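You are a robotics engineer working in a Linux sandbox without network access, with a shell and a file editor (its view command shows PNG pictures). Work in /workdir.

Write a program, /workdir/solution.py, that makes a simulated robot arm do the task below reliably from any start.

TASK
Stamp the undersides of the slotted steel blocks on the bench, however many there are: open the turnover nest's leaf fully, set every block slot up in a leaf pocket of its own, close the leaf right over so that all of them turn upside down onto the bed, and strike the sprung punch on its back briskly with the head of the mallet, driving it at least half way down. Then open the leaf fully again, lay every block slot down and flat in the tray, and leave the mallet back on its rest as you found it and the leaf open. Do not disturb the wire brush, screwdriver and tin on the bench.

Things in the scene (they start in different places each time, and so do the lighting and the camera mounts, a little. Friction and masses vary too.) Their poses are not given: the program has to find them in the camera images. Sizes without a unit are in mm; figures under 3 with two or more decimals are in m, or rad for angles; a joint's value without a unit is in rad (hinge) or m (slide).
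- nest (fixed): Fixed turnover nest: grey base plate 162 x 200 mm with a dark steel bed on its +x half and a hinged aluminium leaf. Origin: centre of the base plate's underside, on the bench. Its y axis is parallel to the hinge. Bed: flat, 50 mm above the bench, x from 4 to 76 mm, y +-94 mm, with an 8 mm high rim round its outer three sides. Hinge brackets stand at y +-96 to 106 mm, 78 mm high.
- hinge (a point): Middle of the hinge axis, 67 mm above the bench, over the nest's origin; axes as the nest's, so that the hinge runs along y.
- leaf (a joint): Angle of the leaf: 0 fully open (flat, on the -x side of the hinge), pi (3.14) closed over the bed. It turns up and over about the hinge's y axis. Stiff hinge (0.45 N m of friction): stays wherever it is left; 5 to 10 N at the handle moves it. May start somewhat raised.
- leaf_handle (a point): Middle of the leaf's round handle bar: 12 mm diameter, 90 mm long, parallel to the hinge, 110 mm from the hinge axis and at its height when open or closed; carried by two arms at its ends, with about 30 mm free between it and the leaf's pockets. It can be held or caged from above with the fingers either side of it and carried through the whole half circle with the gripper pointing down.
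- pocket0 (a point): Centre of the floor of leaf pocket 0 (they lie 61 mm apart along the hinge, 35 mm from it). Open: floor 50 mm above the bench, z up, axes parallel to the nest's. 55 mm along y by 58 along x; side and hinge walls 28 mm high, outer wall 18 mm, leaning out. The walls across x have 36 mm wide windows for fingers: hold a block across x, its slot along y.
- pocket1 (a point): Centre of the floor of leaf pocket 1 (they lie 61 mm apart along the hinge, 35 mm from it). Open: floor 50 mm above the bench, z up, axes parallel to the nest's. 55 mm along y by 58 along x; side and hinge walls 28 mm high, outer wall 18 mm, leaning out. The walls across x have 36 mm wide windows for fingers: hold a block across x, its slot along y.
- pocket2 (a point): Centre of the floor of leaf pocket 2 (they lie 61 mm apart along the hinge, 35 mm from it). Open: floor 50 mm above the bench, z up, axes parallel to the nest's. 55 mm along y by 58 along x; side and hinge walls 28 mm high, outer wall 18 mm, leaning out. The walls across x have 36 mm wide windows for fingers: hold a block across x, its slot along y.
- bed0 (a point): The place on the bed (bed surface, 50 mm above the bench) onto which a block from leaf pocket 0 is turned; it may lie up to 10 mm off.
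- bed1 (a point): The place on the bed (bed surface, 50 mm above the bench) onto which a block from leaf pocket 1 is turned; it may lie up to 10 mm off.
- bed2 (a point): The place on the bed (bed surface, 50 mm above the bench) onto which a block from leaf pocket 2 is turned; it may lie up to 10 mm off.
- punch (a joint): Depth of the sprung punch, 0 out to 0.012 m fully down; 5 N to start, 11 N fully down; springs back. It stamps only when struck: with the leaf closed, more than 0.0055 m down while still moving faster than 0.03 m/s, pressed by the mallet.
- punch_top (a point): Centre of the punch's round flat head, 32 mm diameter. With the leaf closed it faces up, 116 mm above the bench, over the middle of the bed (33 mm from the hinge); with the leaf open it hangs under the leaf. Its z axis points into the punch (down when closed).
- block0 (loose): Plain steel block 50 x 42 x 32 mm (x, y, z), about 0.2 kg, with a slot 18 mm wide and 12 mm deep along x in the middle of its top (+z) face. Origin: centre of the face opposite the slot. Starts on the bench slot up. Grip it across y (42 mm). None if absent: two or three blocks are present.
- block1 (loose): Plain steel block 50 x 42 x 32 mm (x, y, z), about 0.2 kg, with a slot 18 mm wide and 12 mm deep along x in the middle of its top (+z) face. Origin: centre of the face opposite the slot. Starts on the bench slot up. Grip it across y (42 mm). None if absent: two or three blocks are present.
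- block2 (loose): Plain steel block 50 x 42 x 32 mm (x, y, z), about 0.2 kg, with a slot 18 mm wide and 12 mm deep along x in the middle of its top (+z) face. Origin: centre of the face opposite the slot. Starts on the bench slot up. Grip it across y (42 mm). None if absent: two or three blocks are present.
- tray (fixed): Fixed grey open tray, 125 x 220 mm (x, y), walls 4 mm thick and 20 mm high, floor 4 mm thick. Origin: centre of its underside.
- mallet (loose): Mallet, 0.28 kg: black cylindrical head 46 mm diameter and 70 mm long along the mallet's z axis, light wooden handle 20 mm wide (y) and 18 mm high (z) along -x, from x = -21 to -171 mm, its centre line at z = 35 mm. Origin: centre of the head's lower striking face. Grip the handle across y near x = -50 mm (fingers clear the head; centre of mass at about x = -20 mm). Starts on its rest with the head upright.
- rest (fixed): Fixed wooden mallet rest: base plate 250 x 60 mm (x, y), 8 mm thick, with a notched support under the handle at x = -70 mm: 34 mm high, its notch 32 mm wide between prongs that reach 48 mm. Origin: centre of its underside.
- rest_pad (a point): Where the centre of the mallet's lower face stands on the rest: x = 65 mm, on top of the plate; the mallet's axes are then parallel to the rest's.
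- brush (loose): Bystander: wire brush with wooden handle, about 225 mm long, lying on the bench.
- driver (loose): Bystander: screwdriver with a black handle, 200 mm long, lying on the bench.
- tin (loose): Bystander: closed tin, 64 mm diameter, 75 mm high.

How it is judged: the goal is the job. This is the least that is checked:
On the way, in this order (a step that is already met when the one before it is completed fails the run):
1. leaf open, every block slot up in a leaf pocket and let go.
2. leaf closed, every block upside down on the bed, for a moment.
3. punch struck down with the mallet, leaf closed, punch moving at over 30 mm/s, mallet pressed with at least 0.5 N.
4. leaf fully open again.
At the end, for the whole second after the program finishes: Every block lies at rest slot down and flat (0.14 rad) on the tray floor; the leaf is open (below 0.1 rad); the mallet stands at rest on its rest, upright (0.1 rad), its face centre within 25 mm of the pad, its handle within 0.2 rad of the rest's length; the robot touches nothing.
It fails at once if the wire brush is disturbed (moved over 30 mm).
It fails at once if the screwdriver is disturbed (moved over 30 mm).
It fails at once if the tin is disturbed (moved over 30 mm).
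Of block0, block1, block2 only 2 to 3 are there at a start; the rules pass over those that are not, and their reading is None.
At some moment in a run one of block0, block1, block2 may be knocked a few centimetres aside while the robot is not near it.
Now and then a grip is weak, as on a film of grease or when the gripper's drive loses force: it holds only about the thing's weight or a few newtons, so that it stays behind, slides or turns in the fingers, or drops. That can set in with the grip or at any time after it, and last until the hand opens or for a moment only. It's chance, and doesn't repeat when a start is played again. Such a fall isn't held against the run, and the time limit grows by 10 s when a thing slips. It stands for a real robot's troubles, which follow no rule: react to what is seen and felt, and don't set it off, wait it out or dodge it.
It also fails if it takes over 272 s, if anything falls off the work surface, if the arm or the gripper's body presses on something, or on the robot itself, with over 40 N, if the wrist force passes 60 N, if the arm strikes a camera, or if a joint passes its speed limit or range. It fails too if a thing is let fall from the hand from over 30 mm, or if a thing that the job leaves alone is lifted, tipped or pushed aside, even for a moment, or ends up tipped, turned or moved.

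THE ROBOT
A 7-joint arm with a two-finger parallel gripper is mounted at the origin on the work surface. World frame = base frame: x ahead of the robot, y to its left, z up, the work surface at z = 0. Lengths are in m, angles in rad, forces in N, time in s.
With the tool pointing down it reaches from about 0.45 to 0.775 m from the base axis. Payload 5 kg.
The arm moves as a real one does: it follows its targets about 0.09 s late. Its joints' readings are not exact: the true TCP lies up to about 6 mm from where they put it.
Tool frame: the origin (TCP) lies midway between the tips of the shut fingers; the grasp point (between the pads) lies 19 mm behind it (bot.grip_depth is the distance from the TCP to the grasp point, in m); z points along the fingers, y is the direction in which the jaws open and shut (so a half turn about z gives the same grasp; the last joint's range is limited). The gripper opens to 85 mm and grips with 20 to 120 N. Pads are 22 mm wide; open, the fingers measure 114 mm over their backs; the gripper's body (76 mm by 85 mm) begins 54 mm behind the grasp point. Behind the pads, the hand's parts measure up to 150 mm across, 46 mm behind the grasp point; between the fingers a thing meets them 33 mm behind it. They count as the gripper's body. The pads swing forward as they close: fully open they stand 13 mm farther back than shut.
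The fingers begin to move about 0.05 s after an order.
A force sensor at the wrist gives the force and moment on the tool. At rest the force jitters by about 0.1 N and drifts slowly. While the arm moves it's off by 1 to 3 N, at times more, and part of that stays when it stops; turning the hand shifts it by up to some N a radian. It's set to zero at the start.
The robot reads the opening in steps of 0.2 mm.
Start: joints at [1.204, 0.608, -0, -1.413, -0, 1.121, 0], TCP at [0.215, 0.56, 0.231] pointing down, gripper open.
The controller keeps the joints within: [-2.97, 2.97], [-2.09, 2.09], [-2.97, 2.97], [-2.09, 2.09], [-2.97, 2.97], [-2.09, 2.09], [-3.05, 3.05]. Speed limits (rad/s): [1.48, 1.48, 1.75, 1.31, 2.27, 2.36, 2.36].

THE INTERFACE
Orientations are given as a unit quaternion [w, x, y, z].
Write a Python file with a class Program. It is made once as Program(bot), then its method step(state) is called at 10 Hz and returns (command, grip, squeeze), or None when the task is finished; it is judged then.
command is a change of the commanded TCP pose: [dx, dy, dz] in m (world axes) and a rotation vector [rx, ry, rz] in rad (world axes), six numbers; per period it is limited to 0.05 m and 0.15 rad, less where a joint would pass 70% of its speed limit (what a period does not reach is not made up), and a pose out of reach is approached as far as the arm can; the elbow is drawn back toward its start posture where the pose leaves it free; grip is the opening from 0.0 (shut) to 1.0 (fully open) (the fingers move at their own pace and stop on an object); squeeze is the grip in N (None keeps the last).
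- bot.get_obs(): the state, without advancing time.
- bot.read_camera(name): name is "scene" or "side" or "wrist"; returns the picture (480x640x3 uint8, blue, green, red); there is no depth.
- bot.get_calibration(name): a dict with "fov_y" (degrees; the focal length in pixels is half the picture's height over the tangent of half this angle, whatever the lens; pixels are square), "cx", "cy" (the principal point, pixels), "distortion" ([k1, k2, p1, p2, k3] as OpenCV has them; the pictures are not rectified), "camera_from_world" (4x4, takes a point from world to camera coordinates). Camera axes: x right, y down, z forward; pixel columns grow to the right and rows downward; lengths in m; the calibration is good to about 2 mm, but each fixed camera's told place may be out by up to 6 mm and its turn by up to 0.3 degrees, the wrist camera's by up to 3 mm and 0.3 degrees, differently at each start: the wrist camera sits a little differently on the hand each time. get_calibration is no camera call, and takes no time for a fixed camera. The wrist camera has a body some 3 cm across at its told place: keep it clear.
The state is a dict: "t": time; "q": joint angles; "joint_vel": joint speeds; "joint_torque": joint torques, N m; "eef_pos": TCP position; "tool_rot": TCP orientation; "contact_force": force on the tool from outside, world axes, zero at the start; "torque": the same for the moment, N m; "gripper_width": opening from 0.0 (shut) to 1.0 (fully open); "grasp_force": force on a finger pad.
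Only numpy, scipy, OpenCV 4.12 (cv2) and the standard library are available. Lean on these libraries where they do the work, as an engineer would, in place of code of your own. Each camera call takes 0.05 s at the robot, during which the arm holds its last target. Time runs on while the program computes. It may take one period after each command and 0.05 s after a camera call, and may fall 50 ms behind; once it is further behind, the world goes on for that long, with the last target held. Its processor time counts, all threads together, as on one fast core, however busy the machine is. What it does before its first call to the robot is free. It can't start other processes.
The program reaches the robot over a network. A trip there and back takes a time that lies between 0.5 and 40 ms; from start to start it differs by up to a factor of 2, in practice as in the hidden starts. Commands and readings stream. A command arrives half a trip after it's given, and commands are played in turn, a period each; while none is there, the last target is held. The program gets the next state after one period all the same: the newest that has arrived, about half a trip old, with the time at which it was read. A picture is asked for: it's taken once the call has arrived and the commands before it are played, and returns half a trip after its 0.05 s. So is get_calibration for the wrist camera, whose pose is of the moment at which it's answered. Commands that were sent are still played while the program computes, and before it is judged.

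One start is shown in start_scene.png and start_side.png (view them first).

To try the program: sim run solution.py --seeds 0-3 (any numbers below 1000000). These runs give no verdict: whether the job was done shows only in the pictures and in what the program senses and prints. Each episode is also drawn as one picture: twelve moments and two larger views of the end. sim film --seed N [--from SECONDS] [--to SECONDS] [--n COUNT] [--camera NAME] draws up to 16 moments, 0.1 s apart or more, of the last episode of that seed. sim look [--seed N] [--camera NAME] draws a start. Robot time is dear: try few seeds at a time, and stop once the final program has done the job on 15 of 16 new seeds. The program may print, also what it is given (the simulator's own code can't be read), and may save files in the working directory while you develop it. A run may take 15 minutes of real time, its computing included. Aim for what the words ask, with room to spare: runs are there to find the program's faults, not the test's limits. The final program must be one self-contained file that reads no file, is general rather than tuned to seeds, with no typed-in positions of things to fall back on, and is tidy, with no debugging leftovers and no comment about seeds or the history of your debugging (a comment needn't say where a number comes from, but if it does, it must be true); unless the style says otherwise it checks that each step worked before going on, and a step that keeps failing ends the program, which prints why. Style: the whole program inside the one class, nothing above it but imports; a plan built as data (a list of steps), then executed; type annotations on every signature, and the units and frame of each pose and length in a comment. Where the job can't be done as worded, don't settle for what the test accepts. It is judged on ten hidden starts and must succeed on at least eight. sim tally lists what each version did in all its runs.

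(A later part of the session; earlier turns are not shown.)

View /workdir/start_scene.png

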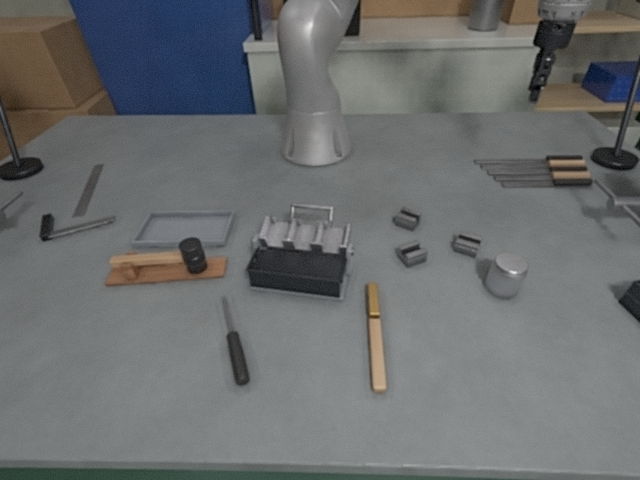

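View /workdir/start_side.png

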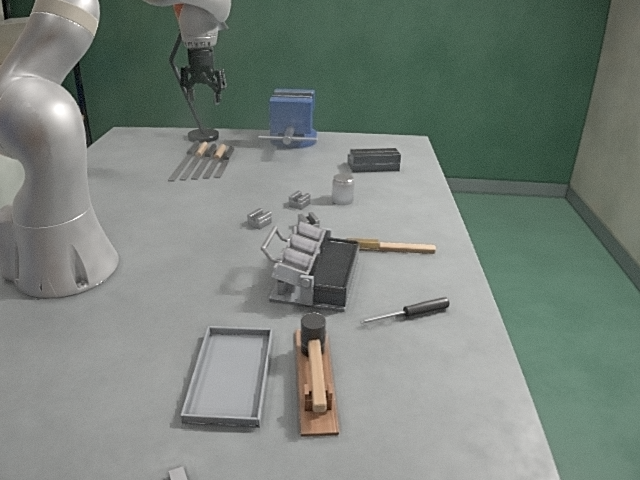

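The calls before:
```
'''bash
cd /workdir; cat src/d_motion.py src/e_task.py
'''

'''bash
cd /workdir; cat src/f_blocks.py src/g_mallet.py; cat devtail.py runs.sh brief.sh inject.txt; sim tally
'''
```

```text
    # ------------------------------------------------------------------ motion

    def tool(self) -> np.ndarray:
        """The TCP's world pose as the joints tell it."""
        turn = Rotation.from_quat(self.state["tool_rot"], scalar_first=True)
        return self.frame(self.state["eef_pos"], turn.as_rotvec())

    def width(self) -> float:
        """The measured opening, m."""
        return self.state["gripper_width"] * self.FULL_OPENING

    @staticmethod
    def turn_between(start: np.ndarray, end: np.ndarray) -> np.ndarray:
        """Rotation vector (rad, parent axes) that turns pose `start` like pose `end`."""
        return Rotation.from_matrix(end[:3, :3] @ start[:3, :3].T).as_rotvec()

    def raised(self, pose: np.ndarray, rise: float) -> np.ndarray:
        """A world pose moved up by `rise` (m)."""
        return self.frame((0, 0, rise)) @ pose

    def hand_down(self, position: Sequence[float], heading: float) -> np.ndarray:
        """TCP pose pointing down at `position` (world, m), its x axis along +-`heading` (rad).

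        Of the two equal grasps this is the one with the camera on the arm's left, which keeps
        the last joint inside its range.
        """
        wanted = np.arctan2(position[1], position[0]) + 1.35
        heading = wanted + (heading - wanted + np.pi / 2) % np.pi - np.pi / 2
        return self.frame(position, (0, 0, heading)) @ self.frame(rotvec=(np.pi, 0, 0))

    def send(self, pose: np.ndarray, limit: float = 30.0) -> Motion:
        """Commands a world TCP pose for one period and watches the force (N) and the grip."""
        change = np.r_[pose[:3, 3] - self.target[:3, 3], self.turn_between(self.target, pose)]
        self.target = pose
        yield change, self.opening / self.FULL_OPENING, self.squeeze
        if self.load and self.held_width:
            self.load.thing.pose = self.tool() @ self.load.in_hand
        if self.held_width and self.width() < self.held_width - 0.004:
            self.held_width = 0.0
            raise self.Fault("the thing slipped out of the fingers")
        if np.linalg.norm(self.state["contact_force"]) > limit:
            raise self.Fault("the hand ran into something")

    def wait(self, periods: int) -> Motion:
        """Holds the target."""
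        for _ in range(periods):
            yield from self.send(self.target)

    def path(self, poses: Sequence[np.ndarray], speed: float) -> list[np.ndarray]:
        """World poses, one per period, from the target through `poses` at `speed` (m/s)."""
        start = self.target
        knots = np.array([np.r_[p[:3, 3], self.turn_between(start, p)] for p in (start, *poses)])
        legs = np.diff(knots, axis=0)
        outward = np.abs(np.diff(np.hypot(knots[:, 0], knots[:, 1])))
        seconds = np.max([np.linalg.norm(legs[:, :3], axis=1) / speed, outward / 0.2,
                          np.linalg.norm(legs[:, 3:], axis=1) / 0.9], axis=0)
        times = np.r_[0, np.cumsum(seconds + 1e-6)]
        count = int(np.ceil(times[-1] / self.PERIOD))
        rows = interp1d(times, knots, axis=0)(np.linspace(0, times[-1], count + 1))
        rows = uniform_filter1d(np.vstack([rows, rows[-1]]), 3, axis=0, mode="nearest")
        return [self.frame(row[:3], row[3:]) @ self.frame(rotvec=self.turn_between(np.eye(4), start))
                for row in rows]

    def move(self, *poses: np.ndarray, speed: float = 0.25, limit: float = 20.0) -> Motion:
        """Moves through world TCP poses and stops at the last, making up what was not reached."""
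        for _ in range(3):
            for pose in self.path(poses, speed) + [poses[-1]] * 2:
                yield from self.send(pose, limit)
            for _ in range(4):
                if np.abs(self.state["joint_vel"]).max() > 0.03:
                    yield from self.send(poses[-1], limit)
            tool, poses = self.tool(), poses[-1:]
            if np.linalg.norm(self.state["contact_force"]) > 8 or (
                    np.linalg.norm(tool[:3, 3] - self.target[:3, 3]) < 0.001
                    and np.linalg.norm(self.turn_between(tool, self.target)) < 0.01):
                return
            self.target = tool
        raise self.Fault("a pose is out of reach")

    def travel(self, goal: np.ndarray, height: float = 0.135) -> Motion:
        """Goes to a world TCP pose, crossing the bench with the TCP above `height` (world, m)."""
        if self.nest is not None:
            height = max(height, self.handle_point(self.nest.angle)[2] + 0.045)
        ends = [self.raised(pose, max(0.0, height - pose[2, 3])) for pose in (self.target, goal)]
        yield from self.move(*ends, goal)

    def descend(self, goal: np.ndarray, speed: float, force: float,
                unloaded: np.ndarray) -> Motion:
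        """Moves straight toward a world TCP pose until the hand is pushed back with `force` (N)
        more than the reading `unloaded`; returns whether it was."""
        for pose in self.path([goal], speed):
            yield from self.send(pose, 45)
            if (unloaded - self.state["contact_force"]) @ goal[:3, 2] > force:
                yield from self.ease_off()
                return True
        return False

    def ease_off(self) -> Motion:
        """Takes the target's height back to the hand's, so that it presses no further."""
        yield from self.send(self.raised(self.target, self.tool()[2, 3] - self.target[2, 3]), 55)

    def set_fingers(self, opening: float, squeeze: Optional[float] = None) -> Motion:
        """Orders an opening (m) and waits until the fingers stop."""
        self.opening, self.squeeze = opening, squeeze or self.squeeze
        self.held_width, self.load = 0.0, None
        yield from self.send(self.target, 55)
        for _ in range(15):
            before = self.width()
            yield from self.send(self.target, 45)
            if abs(self.width() - before) < 0.0005:
                return

    def grip(self, width: float, squeeze: float) -> Motion:
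        """Shuts the fingers on a thing `width` (m) wide, with `squeeze` (N)."""
        self.squeeze = 20
        for self.opening in (width + 0.006, width + 0.003, width + 0.001, width - 0.001):
            yield from self.wait(1)
        yield from self.wait(1)
        yield from self.set_fingers(0.0, squeeze)
        if abs(self.width() - width) > 0.004:
            raise self.Fault(f"the fingers shut to {self.width() * 1000:.0f} mm, "
                             f"not to {width * 1000:.0f} mm")
        self.held_width = self.width()

    def look(self) -> View:
        """Takes a wrist picture; the arm must be at rest."""
        picture = self.bot.read_camera("wrist")
        return self.make_view(picture, self.bot.get_calibration("wrist"), self.tool(), self.width())

    # ------------------------------------------------------------------ the plan

    def make_plan(self) -> list[Step]:
        """The job as a list of steps, for the blocks that were found."""
        step, numbers = self.Step, range(len(self.blocks))
        load = self.load_block, self.check_loaded
        unload = self.unload_block, self.check_unloaded
        return [
            step("open the leaf", self.open_leaf, self.check_leaf_open),
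            *[step(f"set block {n} in its pocket", *load, (n,)) for n in numbers],
            *[step(f"block {n} is still in its pocket", *load, (n,), True) for n in numbers[-2::-1]],
            step("close the leaf", self.close_leaf, self.check_leaf_closed),
            step("see how the mallet stands", self.find_rest),
            step("strike the punch", self.strike_punch),
            step("put the mallet back", self.return_mallet, self.check_mallet),
            step("open the leaf again", self.open_leaf, self.check_leaf_open),
            *[step(f"lay block {n} in the tray", *unload, (n,)) for n in numbers],
            *[step(f"block {n} is still in the tray", *unload, (n,), True) for n in numbers[-2::-1]],
            step("the mallet is still on its rest", self.return_mallet, self.check_mallet, (), True)]

    def run_job(self) -> Motion:
        """Surveys the bench, then executes the plan."""
        if (yield from self.execute([self.Step("survey the bench", self.survey)])) \
                and (yield from self.execute(self.make_plan())):
            print(f"Done: {len(self.blocks)} blocks stamped in {self.state['t']:.0f} s.")

    def execute(self, plan: Sequence[Step]) -> Motion:
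        """Does and checks each step, retrying a failed one; returns whether all worked."""
        for step in plan:
            for attempt in range(self.ATTEMPTS):
                try:
                    if attempt or not step.check_first:
                        yield from step.action(*step.args)
                    if step.check:
                        yield from step.check(*step.args)
                    break
                except self.Fault as fault:
                    reason = fault
                    print(f"{self.state['t']:.0f} s, '{step.name}': {reason}.")
                yield from self.withdraw()
            else:
                print(f"Stopped: '{step.name}' failed {self.ATTEMPTS} times; last, {reason}.")
                return False
        return True

    def withdraw(self) -> Motion:
        """After a fault: puts what is still carried back where it was, lets go and backs off."""
        load, self.target = self.load, self.tool()
        at_source = load and np.linalg.norm(load.source[:3, 3] - load.thing.pose[:3, 3]) < 0.02
        self.unsure = not at_source
        try:
            if load and self.held_width:
                if at_source:
                    yield from self.set_down(self.raised(
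                        load.thing.pose, load.source[2, 3] - load.thing.pose[2, 3]))
                    load.thing.pose = load.source
                else:
                    yield from self.move(self.raised(self.target, 0.01), speed=0.05, limit=55)
                    yield from self.carry_over(load.source, 0.04)
                    yield from self.set_down(load.source)
                return
        except self.Fault as fault:
            print(f"{self.state['t']:.0f} s, while putting it back: {fault}.")
            self.unsure = True
        if load and not self.held_width:
            self.opening = self.width()  # the fallen thing may lie beside the fingers
        else:
            self.opening = float(np.clip(self.width() + 0.007, 0.018, self.FULL_OPENING))
        if at_source:
            load.thing.pose = load.source
        self.held_width, self.load = 0.0, None
        back = self.target @ self.frame((0, 0, -0.04))
        for pose in [self.target] * 2 + self.path([back], 0.1):
            yield from self.send(pose, np.inf)

    # ------------------------------------------------------------------ the survey

    def survey(self) -> Motion:
        """Sweeps the camera over the arm's reach and finds every thing that the job needs."""
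        self.opening = self.FULL_OPENING
        views = []
        for y in (0.34, 0.13, -0.08, -0.29):  # TCP, world, m
            yield from self.move(self.hand_down((0.57, y, 0.35), np.pi / 2), speed=0.35)
            if not views:
                self.calibrate_mount()
            views.append(self.look())
        found = {}
        for name, height, turn, count in (("base", 0, 2 * np.pi, 3), ("tray", 0, np.pi, 3),
                                          ("rest", 0.008, 2 * np.pi, 3), ("tin", 0, 0.01, 3),
                                          ("block", 0.016, np.pi, 14)):
            template = self.Thing(self.models[name], self.frame((0, 0, height)))
            places = self.search(template, views, (0.58, 0), (0.24, 0.47),
                                 np.arange(0, turn, 0.1 if name == "block" else 0.05), count)
            spread = self.SLIDE if name == "block" else self.SETTLE
            found[name] = self.ranked([self.fit(place, views, spread) for place in places])
            self.note(name, found[name])
            if found[name][0].score < 0.3 and name != "tin":
                raise self.Fault(f"the {name} was not found")
        self.nest = self.fit_nest(found["base"][0], views[1:3])
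        self.tray, self.rest, self.tin = (found[name][0] for name in ("tray", "rest", "tin"))
        self.mallet = replace(self.rest, shapes=self.models["mallet"])
        self.blocks = self.distinct(found["block"])[:3]
        self.note("blocks", self.blocks)
        if len(self.blocks) < 2:
            raise self.Fault("fewer than two blocks were seen")
        order = np.argsort([self.apart(block.pose, self.nest.pose) for block in self.blocks])
        self.blocks = [self.blocks[k] for k in order]
        side = np.sign(self.local(self.nest, self.blocks[-1])[1, 3])
        self.pocket_ys = [side * row * self.POCKET_PITCH for row in (-1, 0, 1)][-len(order):]
        self.free_spot = self.find_free_spot(views)
        yield from self.find_nest()
        bench = self.nest.pose[2, 3]  # the nest's size tells best how high the bench appears
        for thing, height in ((self.tray, 0), (self.rest, 0.008), *((b, 0.016) for b in self.blocks)):
            thing.pose[2, 3] = bench + height

    def note(self, name, things): pass

    def calibrate_mount(self) -> None:
        """Corrects the camera's place on the hand from where it sees the fully open pads."""
        view, tool = self.look(), self.tool()
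        pads = self.fit(self.Thing(self.models["pads"], tool),
                        [view._replace(clear=np.ones_like(view.clear))],
                        (0.003, 0.003, 0.003, 0, 0, 0, 0), (16, 10, 6, 3, 2))
        self.note("pads", [pads])
        if pads.score > 0.5:
            self.mount_error = self.mount_error + self.apply(np.linalg.inv(tool), pads.pose[:3, 3])

    def find_free_spot(self, views: Sequence[View]) -> np.ndarray:
        """The place within easy reach that is farthest from any edge; world x, y in m."""
        corner, size = np.array([0.3, -0.5]), np.array([220, 400])  # world, m; cells
        busy = self.plan_field(views, corner, size, 0.0).max(0) > 0.5
        busy = cv2.blur(busy.astype(np.float32), (5, 5)) > 0.25
        room = cv2.distanceTransform(np.pad(~busy, 1).astype(np.uint8), cv2.DIST_L2, 5)[1:-1, 1:-1]
        places = corner + self.CELL * np.stack(np.meshgrid(*map(np.arange, size)), axis=-1)
        room *= self.CELL
        for tall, berth in ((self.tin, 0.13), (self.nest, 0.2), (self.rest, 0.16)):  # m
            room = np.minimum(room, np.linalg.norm(places - tall.pose[:2, 3], axis=2) - berth)
        room[np.abs(np.linalg.norm(places, axis=2) - 0.59) > 0.1] = 0
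        self.note(f"spot {places.reshape(-1, 2)[room.argmax()]} {room.max()}", [])
        return places.reshape(-1, 2)[room.argmax()]

    @staticmethod
    def ranked(things: Sequence[Thing]) -> list[Thing]:
        """Things in the order of their evidence, the best first."""
        return sorted(things, key=attrgetter("evidence"), reverse=True)

    def distinct(self, blocks: Sequence[Thing]) -> list[Thing]:
< truncated lines 277-307 >
...       views.append(self.look())
        return views

    def fit_fallen(self, last: Thing, views: Sequence[View], lies: Sequence[np.ndarray],
                   others: Sequence[Thing], step: float, gap: float) -> Thing:
        """The likeliest pose of a thing that fell near where it was `last` known.

        `lies` are the ways in which it may lie level, as world poses over the origin. If none
        fits well, tilts in steps of `step` (rad) are tried, with the thing's origin at least
        `gap` (m) from the bench and the `others`.
        """
        places = []
        for lie in lies:
            found = self.search(replace(last, pose=lie), views, last.pose[:2, 3], (0.11, 0.11),
                                np.arange(0, 2 * np.pi, 0.08), 8)
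            places += [place for place in found if self.has_room(place, others, 0.008)][:2]
        fits = [self.fit(place, views, self.SETTLE, (7, 4, 2, 2), others) for place in places]
        fits = self.ranked([fit for fit in fits if self.has_room(fit, others, 0.006)])
        self.note("hunt", fits)
        if not fits or fits[0].score < 0.6:
            tilts = [(x, y, 0) for x, y in itertools.product(range(-6, 7), repeat=2)
                     if np.hypot(x, y) < 6.2]
            turns = [(Rotation.from_rotvec(step * np.array(tilt))
                      * Rotation.from_rotvec((0, 0, step * yaw))).as_rotvec()
                     for tilt in tilts for yaw in range(-2, 3)]
            bands = [(0.0, 0.055)]  # heights of the origin, world, m
            if self.apart(last.pose, self.nest.pose) < 0.19:
                bands.append((0.055, 0.125))
            offsets, places = np.arange(-0.066, 0.067, 0.002), []
            for band in bands:
                grid = np.stack(np.meshgrid(last.pose[0, 3] + offsets, last.pose[1, 3] + offsets,
                                            np.arange(*band, 0.003)), axis=-1).reshape(-1, 3)
                room = self.clearance(grid, others)
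                grid = grid[(room > gap) & (room < gap + 0.024)]
                if len(grid):
                    places += self.search_tilted(last, views, turns, grid)[:8]
            tilted = self.ranked([self.fit(place, views, self.TUMBLE, (7, 4, 3, 2), others)
                                  for place in places])
            tilted = [self.polish(fit, views, others, step / 2) for fit in tilted[:4]]
            self.note("hunt tilted", self.ranked(tilted))
            # A tilt always fits a little better, so it is believed only if it fits clearly better.
            fits = self.ranked(fits + [replace(fit, evidence=0.75 * fit.evidence) for fit in tilted
                                       if self.has_room(fit, others, 0.006)])
        if not fits or fits[0].score < self.SEEN or fits[0].evidence < 25:
            raise self.Fault("it can't be found")
        return replace(fits[0], doubtful=fits[0].score < 0.6)

    def polish(self, thing: Thing, views: Sequence[View], others: Sequence[Thing],
               nudge: float) -> Thing:
        """Refits a thing from poses turned by `nudge` (rad) either way, and keeps the best."""
        for turn in nudge * np.vstack([np.eye(3), -np.eye(3)] * 2):
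            trial = replace(thing, pose=thing.pose @ self.frame(rotvec=turn))
            thing = self.ranked([thing, self.fit(trial, views, self.TUMBLE, (6, 4, 2), others)])[0]
        return thing

    def has_room(self, thing: Thing, others: Sequence[Thing], slack: float) -> bool:
        """Whether a thing sinks no more than `slack` (m) into the others and the bench."""
        shape = thing.shapes[0]
        points = self.apply(thing.pose, np.vstack([shape.points, shape.boxes.mean(1)]))
        return bool(self.clearance(points, others).min() > -slack)

    # ------------------------------------------------------------------ the leaf

    def fit_nest(self, nest: Thing, views: Sequence[View]) -> Thing:
        """The nest's pose and leaf angle that suit the pictures best, starting from `nest`."""
        spread = (0.004, 0.004, 0.003, 0, 0, 0.02, 0.05)
        trials = [replace(nest, shapes=self.models["nest"], angle=angle)
                  for angle in np.linspace(0, np.pi, 48)]
        support = np.zeros(len(trials))
        for (k, trial), view in itertools.product(enumerate(trials), views):
            _, pixels, normals, hinged = self.visible_edges(trial, view)
            support[k] += (self.edge_support(view, pixels[hinged], normals[hinged]) - 0.2).sum()
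        best = self.ranked([self.fit(trials[k], views, spread)
                            for k in np.argsort(-support)[:5]])[0]
        # The many parallel edges can hold a fit one wall's width off, so try those places too.
        nudges = (0, 0, 0), (0.005, 0, 0), (-0.005, 0, 0), (0, 0.006, 0), (0, -0.006, 0)
        return self.ranked([self.fit(replace(best, pose=best.pose @ self.frame(nudge)), views,
                                     spread, (4, 3, 2, 2)) for nudge in nudges])[0]

    def find_nest(self) -> Motion:
        """Measures the nest and its leaf's angle from above."""
        self.opening = self.FULL_OPENING
        above = self.hand_down(self.apply(self.nest.pose, (0, 0, 0.26)),
                               self.yaw_of(self.nest.pose) + np.pi / 2)
        yield from self.travel(above @ self.frame((0.02, 0, 0)))
        nest = self.fit_nest(self.nest, [self.look()])
        self.note("nest", [nest])
        if nest.score < 0.35:
            raise self.Fault("the nest can't be made out")
        self.nest = nest

    def handle_point(self, angle: float) -> np.ndarray:
        """Middle of the leaf's handle at a leaf angle (rad); world, m."""
        return self.apply(self.nest.pose @ self.leaf_turn(angle), self.HANDLE)

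    def swing_leaf(self, goal: float) -> Motion:
        """Takes the handle and carries the leaf to its stop at angle `goal` (0 or pi).

        If the leaf comes down on a block it is carried back open. Returns whether it wasn't.
        """
        if self.unsure:
            yield from self.find_nest()
            self.unsure = False
        # The bar is held near the tips, so that the finger links clear the closed leaf's back.
        grasp = self.hand_down(self.handle_point(self.nest.angle) - (0, 0, 0.014),
                               self.yaw_of(self.nest.pose) + np.pi / 2)
        self.opening = 0.022
        yield from self.travel(self.raised(grasp, 0.03))
        yield from self.move(grasp, speed=0.06)
        unloaded = self.state["contact_force"]
        yield from self.grip(0.012, 20)
        short = yield from self.follow_arc(goal, unloaded)
        blocked = goal > 1 and 0.1 < short < 0.6
        if blocked:
            yield from self.follow_arc(0.0, unloaded)
        yield from self.let_go(0.018)
        return not blocked

    def follow_arc(self, goal: float, unloaded: np.ndarray) -> Motion:
        """Carries the handle toward the leaf angle `goal` until the leaf meets something.

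        `unloaded` is the free hand's force reading (world, N). Returns the angle left, rad.
        """
        angle, sense = self.nest.angle, 1 if goal > 1 else -1
        start = self.frame(-self.handle_point(angle)) @ self.target
        stride, give = 0.0, 0.0  # rad per period; m by which the hand has yielded outward
        while (left := (goal - angle) * sense) > -0.1:
            axes = (self.nest.pose @ self.leaf_turn(angle))[:3, :3]
            inward, _, along = (self.state["contact_force"] - unloaded) @ axes
            if stride > 0 and -sense * along > (13 if left < 0.6 else 22):
                break
            creep_from = 0.38 if sense > 0 else 0.1  # rad left at which it may meet something
            stride = min(stride + 0.015, np.interp(left, (0.03, 0.09, creep_from, creep_from + 0.17),
                                                   (0.0055, 0.018, 0.018, 0.06)))
            angle += sense * stride
            give = np.clip(0.97 * give - 0.00005 * (inward - np.clip(inward, -2, 2)), -0.006, 0.006)
            self.nest.angle = float(np.clip(angle, 0, np.pi))
            yield from self.send(self.frame(self.handle_point(angle) - give * axes[:, 0]) @ start, 45)
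        yield from self.ease_off()
        return left

    def open_leaf(self) -> Motion:
        """Opens the leaf fully."""
        yield from self.swing_leaf(0.0)

    def close_leaf(self) -> Motion:
        """Closes the leaf, which turns the blocks over onto the bed.

        Slippery blocks can slide so far out that the leaf's outer wall lands on them; they are
        then moved back and the leaf is closed again.
        """
        numbers = range(len(self.blocks))
        for _ in range(2):
            if self.turned and self.nest.angle < 0.1:
                print(f"{self.state['t']:.0f} s: the leaf met a block; moving the blocks back.")
                for number in numbers:
                    yield from self.seat_block(number)
            closed = yield from self.swing_leaf(np.pi)
            if not self.turned:
                self.turned = True
                for number in numbers:
                    self.blocks[number].pose = self.bed_pose(number)
            if closed:
                return
        raise self.Fault("something keeps the leaf from closing")

    def check_leaf(self, goal: float) -> Motion:
        """Sees that the leaf lies at angle `goal` (rad)."""
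        yield from self.find_nest()
        if abs(self.nest.angle - goal) > 0.05:
            raise self.Fault(f"the leaf stands at {self.nest.angle:.2f} rad")
        self.nest.angle = goal

    def check_leaf_open(self) -> Motion:
        """Sees that the leaf is fully open."""
        yield from self.check_leaf(0.0)

    def check_leaf_closed(self) -> Motion:
        """Sees that the leaf is fully closed, which it can be only on blocks lying flat."""
        yield from self.check_leaf(np.pi)

    # ------------------------------------------------------------------ carrying

    def close_on(self, thing: Thing, grasp: np.ndarray, width: float, squeeze: float) -> Motion:
        """Goes to the world TCP pose `grasp` and grips a thing `width` (m) wide."""
        self.opening = width + (0.011 if width > 0.03 else 0.02)
        yield from self.move(*(grasp @ self.frame((0, 0, -back)) for back in (0.1, 0.035)))
        if not thing.doubtful:
            yield from self.move(grasp, speed=0.08)
        elif (yield from self.descend(grasp, 0.011, 5, self.state["contact_force"])):
            raise self.Fault("the fingers met something")
        yield from self.grip(width, squeeze)

    def pick_up(self, thing: Thing, grasp: np.ndarray, width: float, squeeze: float) -> Motion:
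        """Grips a thing (see close_on), lifts it a little and sees that it came along."""
        yield from self.close_on(thing, grasp, width, squeeze)
        in_hand = np.linalg.inv(grasp) @ thing.pose
        self.load = self.Load(thing, in_hand, thing.pose)
        yield from self.move(self.raised(grasp, 0.012), speed=0.06)
        self.see_load()
        shift = np.linalg.inv(in_hand) @ self.load.in_hand
        if np.linalg.norm(shift[:3, 3]) > 0.006 or shift[2, 2] < np.cos(0.08) \
                or self.state["grasp_force"] < 0.5 * squeeze:
            raise self.Fault("the grip doesn't hold")

    def see_load(self) -> None:
        """Measures how the carried thing sits in the hand.

        A slide toward the tips is easy to see. A turn or a shift across the pads is not, so it
        is believed only if it is large and fits clearly better.
        """
        view, tool = self.look(), self.tool()
        pads, reaches = tool @ self.frame((0, 0, -0.012)), (12, 7, 4, 2)

        def refit(slide: float, turn: float, spread: Sequence[float]) -> "Program.Thing":
            slip = pads @ self.frame((0, 0, slide), (0, turn, 0)) @ np.linalg.inv(pads)
            return self.fit(replace(self.load.thing, pose=slip @ tool @ self.load.in_hand), [view],
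                            spread, reaches, about=pads)

        slides, planar = (0, 0.006, 0.012, 0.018), (0.003, 0.001, 0.003, 0, 0.05, 0, 0)
        slid = self.ranked([refit(slide, 0, (0, 0.001, 0.003, 0, 0, 0, 0)) for slide in slides])[0]
        turned = self.fit(slid, [view], planar, reaches, about=pads)
        if turned.score < self.SEEN + 0.05:
            turned = self.ranked([refit(slide, turn, planar) for slide in slides[:3]
                                  for turn in np.arange(-0.9, 1, 0.15)])[0]
        self.note("held", [slid, turned, replace(slid, pose=tool @ self.load.in_hand)])
        change = np.linalg.inv(slid.pose) @ turned.pose
        large = abs((turned.pose - slid.pose)[:3, 3] @ tool[:3, 0]) > 0.004 \
            or np.linalg.norm(self.turn_between(np.eye(4), change)) > 0.1
        if max(slid.score, turned.score) < self.SEEN - 0.07:
            raise self.Fault("the thing in the hand can't be made out")
        seen = turned if large and turned.score > slid.score + 0.1 else slid
        self.load.in_hand = np.linalg.inv(tool) @ seen.pose

    def hand_for(self, goal: np.ndarray) -> np.ndarray:
        """World TCP pose that brings the carried thing to the world pose `goal`."""
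        return goal @ np.linalg.inv(self.load.in_hand)

    def carry_over(self, goal: np.ndarray, rise: float) -> Motion:
        """Carries the load to `rise` (m) above the world pose `goal` and measures it again."""
        yield from self.travel(self.raised(self.hand_for(goal), rise),
                               0.112 if self.nest.angle < 1 else 0.165)
        self.see_load()
        hover = self.raised(self.hand_for(goal), rise)
        if np.abs(hover - self.target)[:3, 3].max() > 0.0007:
            yield from self.move(hover, speed=0.1)

    def set_down(self, goal: np.ndarray, ledge: float = 0.0) -> Motion:
        """Lowers the load onto the world pose `goal` by feel and lets go.

        `ledge` (m above the goal) is where it might catch on something; it creeps past there.
        """
        place, unloaded = self.hand_for(goal), self.state["contact_force"]
        stages = [(ledge + 0.003, 0.04), (ledge - 0.002, 0.009)] if ledge else []
        for rise, speed in (*stages, (0.005, 0.05), (-0.006, 0.006)):  # m, m/s
            stage = self.raised(place, rise)
            if stage[2, 3] < self.target[2, 3] \
                    and (yield from self.descend(stage, speed, 4, unloaded)):
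                break
        self.note(f"touch {self.tool()[2, 3] - place[2, 3]:.4f}", [])
        if ledge and self.tool()[2, 3] - place[2, 3] > ledge - 0.005:
            raise self.Fault("it caught on something on the way down")
        self.load.thing.pose = goal
        yield from self.let_go(self.held_width + 0.011)

    def let_go(self, opening: float) -> Motion:
        """Opens the fingers to `opening` (m) and draws the hand back."""
        yield from self.set_fingers(opening)
        yield from self.move(self.target @ self.frame((0, 0, -0.04)), speed=0.15)
```

```text
    # ------------------------------------------------------------------ the blocks

    def other_blocks(self, number: int) -> list[Thing]:
        """All blocks but one."""
        return self.blocks[:number] + self.blocks[number + 1:]

    def surroundings(self, number: int) -> list[Thing]:
        """Everything known but one block."""
        return [self.nest, self.tray, self.rest, self.tin, *self.other_blocks(number)]

    def find_block(self, number: int) -> Motion:
        """Measures a block, and those beside it, from close above; hunts for it if need be."""
        self.opening = self.FULL_OPENING
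        block = self.blocks[number]
        if not self.unsure and abs(block.pose[2, 2]) > 0.99:
            yield from self.travel(self.hand_down(self.in_reach(block.pose[:3, 3] + (0, 0, 0.13)),
                                                  self.yaw_of(block.pose)))
            if number in self.update_blocks(block, self.look()):
                return
        views = yield from self.look_around(block.pose[:2, 3], 0.2)
        levels = [0.002] + [self.DECK_Z] * (self.apart(block.pose, self.nest.pose) < 0.19)
        faces = (((0, 0, 0), 0.016), ((np.pi, 0, 0), 0.016), ((np.pi / 2, 0, 0), 0.021),
                 ((0, np.pi / 2, 0), 0.025))  # turn (rad) and height of the middle (m)
        lies = [self.frame((0, 0, self.nest.pose[2, 3] + level + half), turn)
                for level in levels for turn, half in faces]
        self.blocks[number] = self.fit_fallen(block, views, lies, self.surroundings(number),
                                              0.26, 0.01)
        self.unsure = False

    def update_blocks(self, block: Thing, view: View) -> list[int]:
        """Finds the blocks that lie like `block` and near it; returns their numbers."""
        height, fixed = block.pose[2, 3], [self.nest, self.tray]
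        template = self.Thing(block.shapes, self.frame((0, 0, height),
                                                       (np.pi * (block.pose[2, 2] < 0), 0, 0)))
        places = self.search(template, [view], block.pose[:2, 3], (0.09, 0.09),
                             np.arange(0, np.pi, 0.08), 12)
        fits = [self.fit(place, [view], self.SLIDE, (7, 4, 2, 2), fixed) for place in places]
        fits = self.distinct([fit for fit in fits if self.has_room(fit, fixed, 0.006)])
        self.note("block", fits)
        numbers = [n for n, known in enumerate(self.blocks) if abs(known.pose[2, 3] - height) < 0.01]
        gaps = np.array([[self.apart(fit.pose, self.blocks[n].pose) for fit in fits]
                         for n in numbers])
        found = []
        for row, column in zip(*linear_sum_assignment(np.sqrt(np.minimum(gaps, 0.1)))):
            if gaps[row, column] < (0.09 if fits[column].score > self.SEEN + 0.08 else 0.02):
                self.blocks[numbers[row]] = fits[column]
                found.append(numbers[row])
        return found

    def block_grasp(self, block: np.ndarray, across: int) -> np.ndarray:
        """World TCP pose for gripping a block from its top face, across its own axis `across`."""
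        top = int(np.abs(block[2, :3]).argmax())
        up = block[:3, top] * np.sign(block[2, top])
        level = self.hand_down(block[:3, 3], np.arctan2(*block[1::-1, across]) + np.pi / 2)
        jaws = block[:3, across] * np.sign(block[:3, across] @ level[:3, 1])
        grasp = self.frame(block[:3, 3] + up * (self.BLOCK_HALF[top] - 0.023))
        grasp[:3, :3] = np.c_[np.cross(jaws, -up), jaws, -up]
        return grasp

    def choose_grasp(self, number: int) -> tuple[np.ndarray, int]:
        """The plainest grasp that leaves room for the hand: world TCP pose and axis gripped."""
        block, others = self.blocks[number].pose, self.surroundings(number)
        top, options = int(np.abs(block[2, :3]).argmax()), []
        for across, back, along in itertools.product([k for k in (1, 0, 2) if k != top],
                                                     (0, 0.005, 0.01),
                                                     (0, 0.005, -0.005, 0.011, -0.011)):
            grasp = self.block_grasp(block, across) @ self.frame((along, 0, -back))
            room = self.hand_clearance(grasp, 2 * self.BLOCK_HALF[across] + 0.011, others)
            if room > 0.0015:
                return grasp, across
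            options.append((room, grasp, across))
        room, grasp, across = options[int(np.argmax([option[0] for option in options]))]
        if room < -0.001:
            raise self.Fault("there is no room for the fingers")
        return grasp, across

    def move_block(self, number: int, goal: np.ndarray, ledge: float) -> Motion:
        """Brings a block to the world pose `goal`, or to that pose turned end for end."""
        for _ in range(3):
            block = self.blocks[number]
            grasp, across = self.choose_grasp(number)
            if across == 1 and block.pose[:3, 2] @ goal[:3, 2] > 0.7:
                break
            yield from self.pick_up(block, grasp, 2 * self.BLOCK_HALF[across], 22)
            yield from self.turn_block(number, across, np.sign(goal[2, 2]))
            yield from self.find_block(number)
        else:
            raise self.Fault("the block won't lie the right way up")
        yield from self.pick_up(block, grasp, 0.042, 22)
        if self.hand_for(goal)[:3, 0] @ self.block_grasp(goal, 1)[:3, 0] < 0:
            goal = goal @ self.frame(rotvec=(0, 0, np.pi))
        yield from self.carry_over(goal, ledge + 0.01)
        if self.hand_clearance(self.hand_for(goal), 0.053, self.surroundings(number)) < -0.002:
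            raise self.Fault("the block has turned in the fingers")
        yield from self.set_down(goal, ledge)

    def turn_block(self, number: int, across: int, facing: float) -> Motion:
        """Sets the carried block down on the free spot, tipping it over onto its next face if
        that brings its slot nearer to facing up (`facing` 1) or down (-1)."""
        slot = self.load.in_hand[:3, 2] * facing  # should point back along the tool's z
        if across == 2 or slot[2] < -0.7:
            tilt = 0.0
        else:
            tilt = 1.15 if slot[2] > 0.7 else 0.87 * np.sign(slot[0])
        level = self.hand_down((*self.free_spot, 0), np.arctan2(*self.free_spot[::-1]) + np.pi / 2)
        goal = level @ self.frame(rotvec=(0, tilt, 0)) @ self.load.in_hand
        goal[:3, 3] = *self.free_spot, self.nest.pose[2, 3] + np.abs(goal[2, :3]) @ self.BLOCK_HALF
        if self.hand_clearance(self.hand_for(goal), 0.06, self.surroundings(number)) < 0.002:
            raise self.Fault("there is no room to turn the block")
        print(f"{self.state['t']:.0f} s: setting block {number} down to grip it afresh.")
        yield from self.travel(self.raised(level, 0.125), 0.125)
        yield from self.carry_over(goal, 0.015)
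        yield from self.set_down(goal)
        self.unsure = True

    def pocket_pose(self, number: int) -> np.ndarray:
        """World pose of a block in its pocket."""
        return self.nest.pose @ self.frame(
            (self.POCKET_X, self.pocket_ys[number], self.DECK_Z + 0.016), (0, 0, np.pi / 2))

    def in_pocket(self, number: int) -> bool:
        """Whether a block was last seen slot up on the floor of its pocket."""
        error = np.linalg.inv(self.pocket_pose(number)) @ self.blocks[number].pose
        return bool((np.abs(error[:3, 3]) < (0.005, 0.01, 0.005)).all()
                    and error[2, 2] > np.cos(0.08) and abs(error[0, 0]) > np.cos(0.2))

    def load_block(self, number: int) -> Motion:
        """Sets a block slot up in its pocket."""
        if self.unsure:
            yield from self.find_nest()
        yield from self.find_block(number)
        if not self.in_pocket(number):
            yield from self.move_block(number, self.pocket_pose(number), 0.028)

    def check_loaded(self, number: int) -> Motion:
        """Sees that a block sits in its pocket."""
        yield from self.find_block(number)
        if not self.in_pocket(number):
            raise self.Fault("the block is not seated in its pocket")

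    def bed_pose(self, number: int) -> np.ndarray:
        """World pose of a block slot down on the bed, opposite its pocket."""
        return self.nest.pose @ self.frame(
            (-self.POCKET_X + 0.003, self.pocket_ys[number], self.DECK_Z + 0.016), self.SLOT_DOWN)

    def seat_block(self, number: int) -> Motion:
        """Shifts a block on the bed to where its pocket comes down around it."""
        yield from self.find_block(number)
        block, goal = self.blocks[number], self.bed_pose(number)
        error = np.linalg.inv(goal) @ block.pose
        reach = np.abs(error[:3, 3]) + np.abs(error[:3, :3]) @ self.BLOCK_HALF  # block frame, m
        if error[2, 2] < 0.99 or abs(error[2, 3]) > 0.005 or abs(error[0, 0]) < 0.9:
            yield from self.move_block(number, goal, 0.008)
        elif (reach[:2] > (0.0265, 0.025)).any():
            yield from self.close_on(block, self.block_grasp(block.pose, 1), 0.042, 22)
            yield from self.move(self.raised(self.target, 0.001),
                                 self.raised(self.block_grasp(goal, 1), 0.001), speed=0.05)
            block.pose = goal
            yield from self.let_go(0.053)

    def in_tray(self, number: int) -> bool:
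        """Whether a block was last seen slot down and flat on the tray's floor."""
        pose = self.local(self.tray, self.blocks[number])
        reach = np.abs(pose[:3, 3]) + np.abs(pose[:3, :3]) @ self.BLOCK_HALF  # tray frame, m
        return bool((reach < (0.062, 0.11, 0.043)).all() and pose[2, 2] < -np.cos(0.07))

    def tray_pose(self, number: int) -> np.ndarray:
        """World pose for a block slot down in the tray, as far from the nest as there is room."""
        far = -np.sign(self.local(self.tray, self.nest)[1, 3])
        poses = [self.tray.pose @ self.frame((0, far * y, self.TRAY_FLOOR + 0.016),
                                             self.SLOT_DOWN)
                 for y in np.linspace(0.068, -0.068, 35)]  # tray frame, m
        room = [min(0.066, *(self.apart(pose, other.pose)
                             for other in self.other_blocks(number))) for pose in poses]
        return poses[int(np.argmax(room))]

    def unload_block(self, number: int) -> Motion:
        """Lays a block slot down in the tray."""
        yield from self.find_block(number)
        if not self.in_tray(number):
            yield from self.move_block(number, self.tray_pose(number), 0.032)

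    def check_unloaded(self, number: int) -> Motion:
        """Sees that a block lies in the tray."""
        yield from self.find_block(number)
        if not self.in_tray(number):
            raise self.Fault("the block is not lying flat in the tray")

    # ------------------------------------------------------------------ the mallet

    def look_at_mallet(self) -> Motion:
        """A picture of the mallet from above where it was last known."""
        self.opening = self.FULL_OPENING
        above = self.apply(self.mallet.pose, (-0.05, 0, 0)) * (1, 1, 0) + (0, 0, 0.22)
        yield from self.travel(self.hand_down(self.in_reach(above), self.yaw_of(self.mallet.pose)))
        return self.look()

    def find_rest(self) -> Motion:
        """Measures the pose in which the mallet stands on its rest, to leave it so."""
        view = yield from self.look_at_mallet()
        places = self.search(replace(self.rest, pose=self.frame((0, 0, self.rest.pose[2, 3]))),
                             [view], self.rest.pose[:2, 3], (0.02, 0.02),
                             self.yaw_of(self.rest.pose) + np.linspace(-0.1, 0.1, 11), 3)
        rest = self.ranked([self.fit(place, [view], self.SLIDE, (7, 4, 2, 2))
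                            for place in places])[0]
        self.note("rest", [rest])
        if rest.score < self.SEEN - 0.05:
            raise self.Fault("the mallet is not seen on its rest")
        self.rest, self.mallet.pose, self.unsure = rest, rest.pose, False

    def find_mallet(self) -> Motion:
        """Measures the mallet from above; hunts for it if need be."""
        if not self.unsure and self.mallet.pose[2, 2] > 0.999:
            view = yield from self.look_at_mallet()
            start = self.rest if self.apart(self.mallet.pose, self.rest.pose) < 0.02 else self.mallet
            mallet = self.fit(self.Thing(self.mallet.shapes, start.pose), [view], self.SLIDE,
                              (14, 9, 5, 3, 2))
            self.note("mallet", [mallet])
            if mallet.score > self.SEEN + 0.05:
                self.mallet = mallet
                return
        views = yield from self.look_around(self.apply(self.mallet.pose, (-0.04, 0, 0))[:2], 0.28)
        levels = [0.006] + [0.092] * (self.apart(self.mallet.pose, self.nest.pose) < 0.19)
        lies = [self.frame((0, 0, self.nest.pose[2, 3] + level), (0, pitch, 0))
                for level in levels for pitch in (0, -0.16)]  # level, or down on its handle's end
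        self.mallet = self.fit_fallen(self.mallet, views, lies, [self.nest, self.tray], 0.11, -0.004)
        self.unsure = False

    def take_mallet(self) -> Motion:
        """Picks the mallet up by its handle, close to the head."""
        pose = self.mallet.pose
        grasp = pose @ self.frame((-0.048, 0, 0.037 - self.bot.grip_depth), (np.pi, 0, 0))
        if grasp[:3, 0] @ self.hand_down(grasp[:3, 3], self.yaw_of(pose))[:3, 0] < 0:
            grasp = grasp @ self.frame(rotvec=(0, 0, np.pi))
        if pose[2, 2] < 0.7 or self.hand_clearance(grasp, 0.04, [self.nest, self.tray]) < 0:
            self.unsure = True
            raise self.Fault("the mallet lies so that it can't be picked up upright")
        yield from self.pick_up(self.mallet, grasp, 0.02, 100)
        self.load.source = self.rest.pose  # after a fault that is the place for it

    def strike_punch(self) -> Motion:
        """Fetches the mallet, feels for the punch's top and strikes it most of the way down."""
        yield from self.find_mallet()
        yield from self.take_mallet()
        goal = self.frame(self.apply(self.nest.pose, self.PUNCH), (0, 0, self.yaw_of(self.rest.pose)))
        yield from self.carry_over(goal, 0.03)
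        touch, unloaded = self.hand_for(goal), self.state["contact_force"]
        if touch[2, 2] > -np.cos(0.15):
            raise self.Fault("the mallet has turned in the fingers")
        yield from self.descend(self.raised(touch, 0.003), 0.06, 6, unloaded)
        if not (yield from self.descend(self.raised(touch, -0.012), 0.009, 3, unloaded)):
            raise self.Fault("the mallet didn't meet the punch")
        self.note(f"punch {self.tool()[2, 3] - touch[2, 3]:.4f}", [])
        touch = self.target
        yield from self.move(self.raised(touch, 0.02), speed=0.1)
        unloaded = self.state["contact_force"]
        for rise in (0.014, 0.003, *[-0.0095] * 5):  # of the face over the punch's top, m
            yield from self.send(self.raised(touch, rise), 40)
        push = (self.state["contact_force"] - unloaded)[2]
        self.note(f"blow {push:.1f}", [])
        yield from self.move(self.raised(touch, 0.03))
        if push < 8:  # the spring's force half way down, N
            raise self.Fault(f"the punch pushed back with only {push:.1f} N")

    def return_mallet(self) -> Motion:
        """Stands the mallet on its rest as it was found."""
        if not self.load:
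            yield from self.find_mallet()
            if self.mallet_at_rest():
                return
            yield from self.take_mallet()
        yield from self.carry_over(self.rest.pose, 0.035)
        yield from self.set_down(self.rest.pose, 0.014)

    def mallet_at_rest(self) -> bool:
        """Whether the mallet was last seen standing where it was found."""
        error = self.local(self.rest, self.mallet)
        return bool(np.linalg.norm(error[:3, 3]) < 0.008 and abs(self.yaw_of(error)) < 0.06
                    and error[2, 2] > np.cos(0.05))

    def check_mallet(self) -> Motion:
        """Sees that the mallet stands on its rest."""
        yield from self.find_mallet()
        if not self.mallet_at_rest():
            raise self.Fault("the mallet is not on its rest as it was found")


import pickle, time
_Base = Program
class _Bot:
    def __init__(s, bot, owner): s.b=bot; s.o=owner; s.grip_depth=bot.grip_depth
    def get_obs(s): return s.b.get_obs()
    def read_camera(s,n): s.im=s.b.read_camera(n); return s.im
    def get_calibration(s,n):
        c=s.b.get_calibration(n); s.o.shots.append((n,s.im,c,s.o.state,s.o.mount_error.copy())); return c
class Program(_Base):
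    def __init__(s, bot):
        s.shots=[]; s.log=[]; s.notes=[]
        super().__init__(_Bot(bot,s))
        s.key=int(abs(bot.get_calibration('scene')['camera_from_world'][0,3])*1e6)%100000
        print('key',s.key)
    def note(s,name,things):
        s.notes.append((len(s.shots)-1,name,[(t.pose.copy(),t.angle,t.score,[k for k,m in s.models.items() if m is t.shapes]) for t in things]))
        if VERBOSE: print(f"{s.state['t']:.1f} #{len(s.shots)-1} {name}",*[f"| {np.round(t.pose[:3,3]*1e3,1).tolist()} y{s.yaw_of(t.pose):.2f} up{np.round(t.pose[2,:3],2).tolist() if abs(t.pose[2,2]-1)>1e-4 else ''} a{t.angle:.3f} s{t.score:.2f}" for t in things[:VERBOSE]])
    def step(s,st):
        try: r=super().step(st)
        except Exception:
            import traceback; traceback.print_exc(); print(traceback.format_exc()); r=None
        s.log.append((st,s.target.copy(),s.opening,s.squeeze,s.held_width))
        if r is None or np.linalg.norm(st["contact_force"])>33 or (st["t"]>262 and len(s.log)%30==0):
            pickle.dump((s.shots,s.log,s.notes),open(f'data/r_{s.key}.pkl','wb'))
        return r
VERBOSE=3
INJECT=None
try: exec(open('inject.txt').read())
except FileNotFoundError: pass
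if INJECT:
    _Dev=Program
    class Program(_Dev):
        def make_plan(s):
            p=super().make_plan(); return [x for x in p if KEEP(x.name)]
        def step(s,st):
            r=super().step(st)
            if r is None: return r
            if s.load and s.held_width and INJECT:
                loc=s.local(s.nest,s.load.thing)[:3,3]; tr=s.local(s.tray,s.load.thing)[:3,3]
                if INJECT[0](s,loc,tr): INJECT.pop(0); s.inj=2; print(f"{st['t']:.1f} s: INJECT at",np.round(loc,3))
            if getattr(s,'inj',0)>0:
                s.inj-=1; return r[0],r[1]*0+(s.width()+0.003)/0.085,r[2]
            return r
sh build.sh; sim run dev.py --seeds $1 > last.txt; cat last.txt >> all.txt
grep -E "^seed .*(ran|stopped)|peaks|key| s[,:] |INJECT|Done|Stopped|hunt|flat|blow|punch|Error|line " last.txt | sed 's/(forces smoothed.*limit)//' | cut -c1-200
up=lambda s: s.target[2,3]>0.14
INJECT=[lambda s,l,t: up(s) and l[1]>-0.19+0.06*(s.key%2), lambda s,l,t: up(s) and s.state['t']>62 and l[1]>-0.004 and s.state['contact_force'][2]>0]
KEEP=lambda n: 'mallet' in n or 'punch' in n or n=='close the leaf'
versions 1-1: 1 runs
version 2, probe1.py: 2 runs, on seeds 1-2; peak wrist force 3 N, highest fall 0 mm, largest shift of a thing to be left alone 0 mm
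version 3, probe2.py: 5 runs, on seeds 4,7-8,11-12; peak wrist force 2 N, highest fall 0 mm, largest shift of a thing to be left alone 0 mm
version 4, dev.py: 1 runs, on seeds 1; peak wrist force 33 N, highest fall 2 mm, largest shift of a thing to be left alone 0 mm
version 5, dev.py: 1 runs, on seeds 1; peak wrist force 62 N, highest fall 4 mm, largest shift of a thing to be left alone 0 mm
version 6, dev.py: 1 runs, on seeds 1; peak wrist force 60 N, highest fall 5 mm, largest shift of a thing to be left alone 0 mm
version 7, dev.py: 2 runs, on seeds 1,8; peak wrist force 39 N, highest fall 4 mm, largest shift of a thing to be left alone 0 mm
version 8, dev.py: 2 runs, on seeds 1,8; peak wrist force 50 N, highest fall 4 mm, largest shift of a thing to be left alone 0 mm
version 9, dev.py: 2 runs, on seeds 2-3; peak wrist force 40 N, highest fall 3 mm, largest shift of a thing to be left alone 0 mm
version 10, dev.py: 4 runs, on seeds 3-6; peak wrist force 40 N, highest fall 7 mm, largest shift of a thing to be left alone 0 mm
version 11, dev.py: 2 runs, on seeds 7,9; peak wrist force 68 N, highest fall 17 mm, largest shift of a thing to be left alone 0 mm
version 12, dev.py: 2 runs, on seeds 7,9; peak wrist force 35 N, highest fall 64 mm, largest shift of a thing to be left alone 0 mm
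version 13, dev.py: 4 runs, on seeds 10-13; peak wrist force 67 N, highest fall 113 mm, largest shift of a thing to be left alone 13 mm
The program as it stands hasn't run.
```

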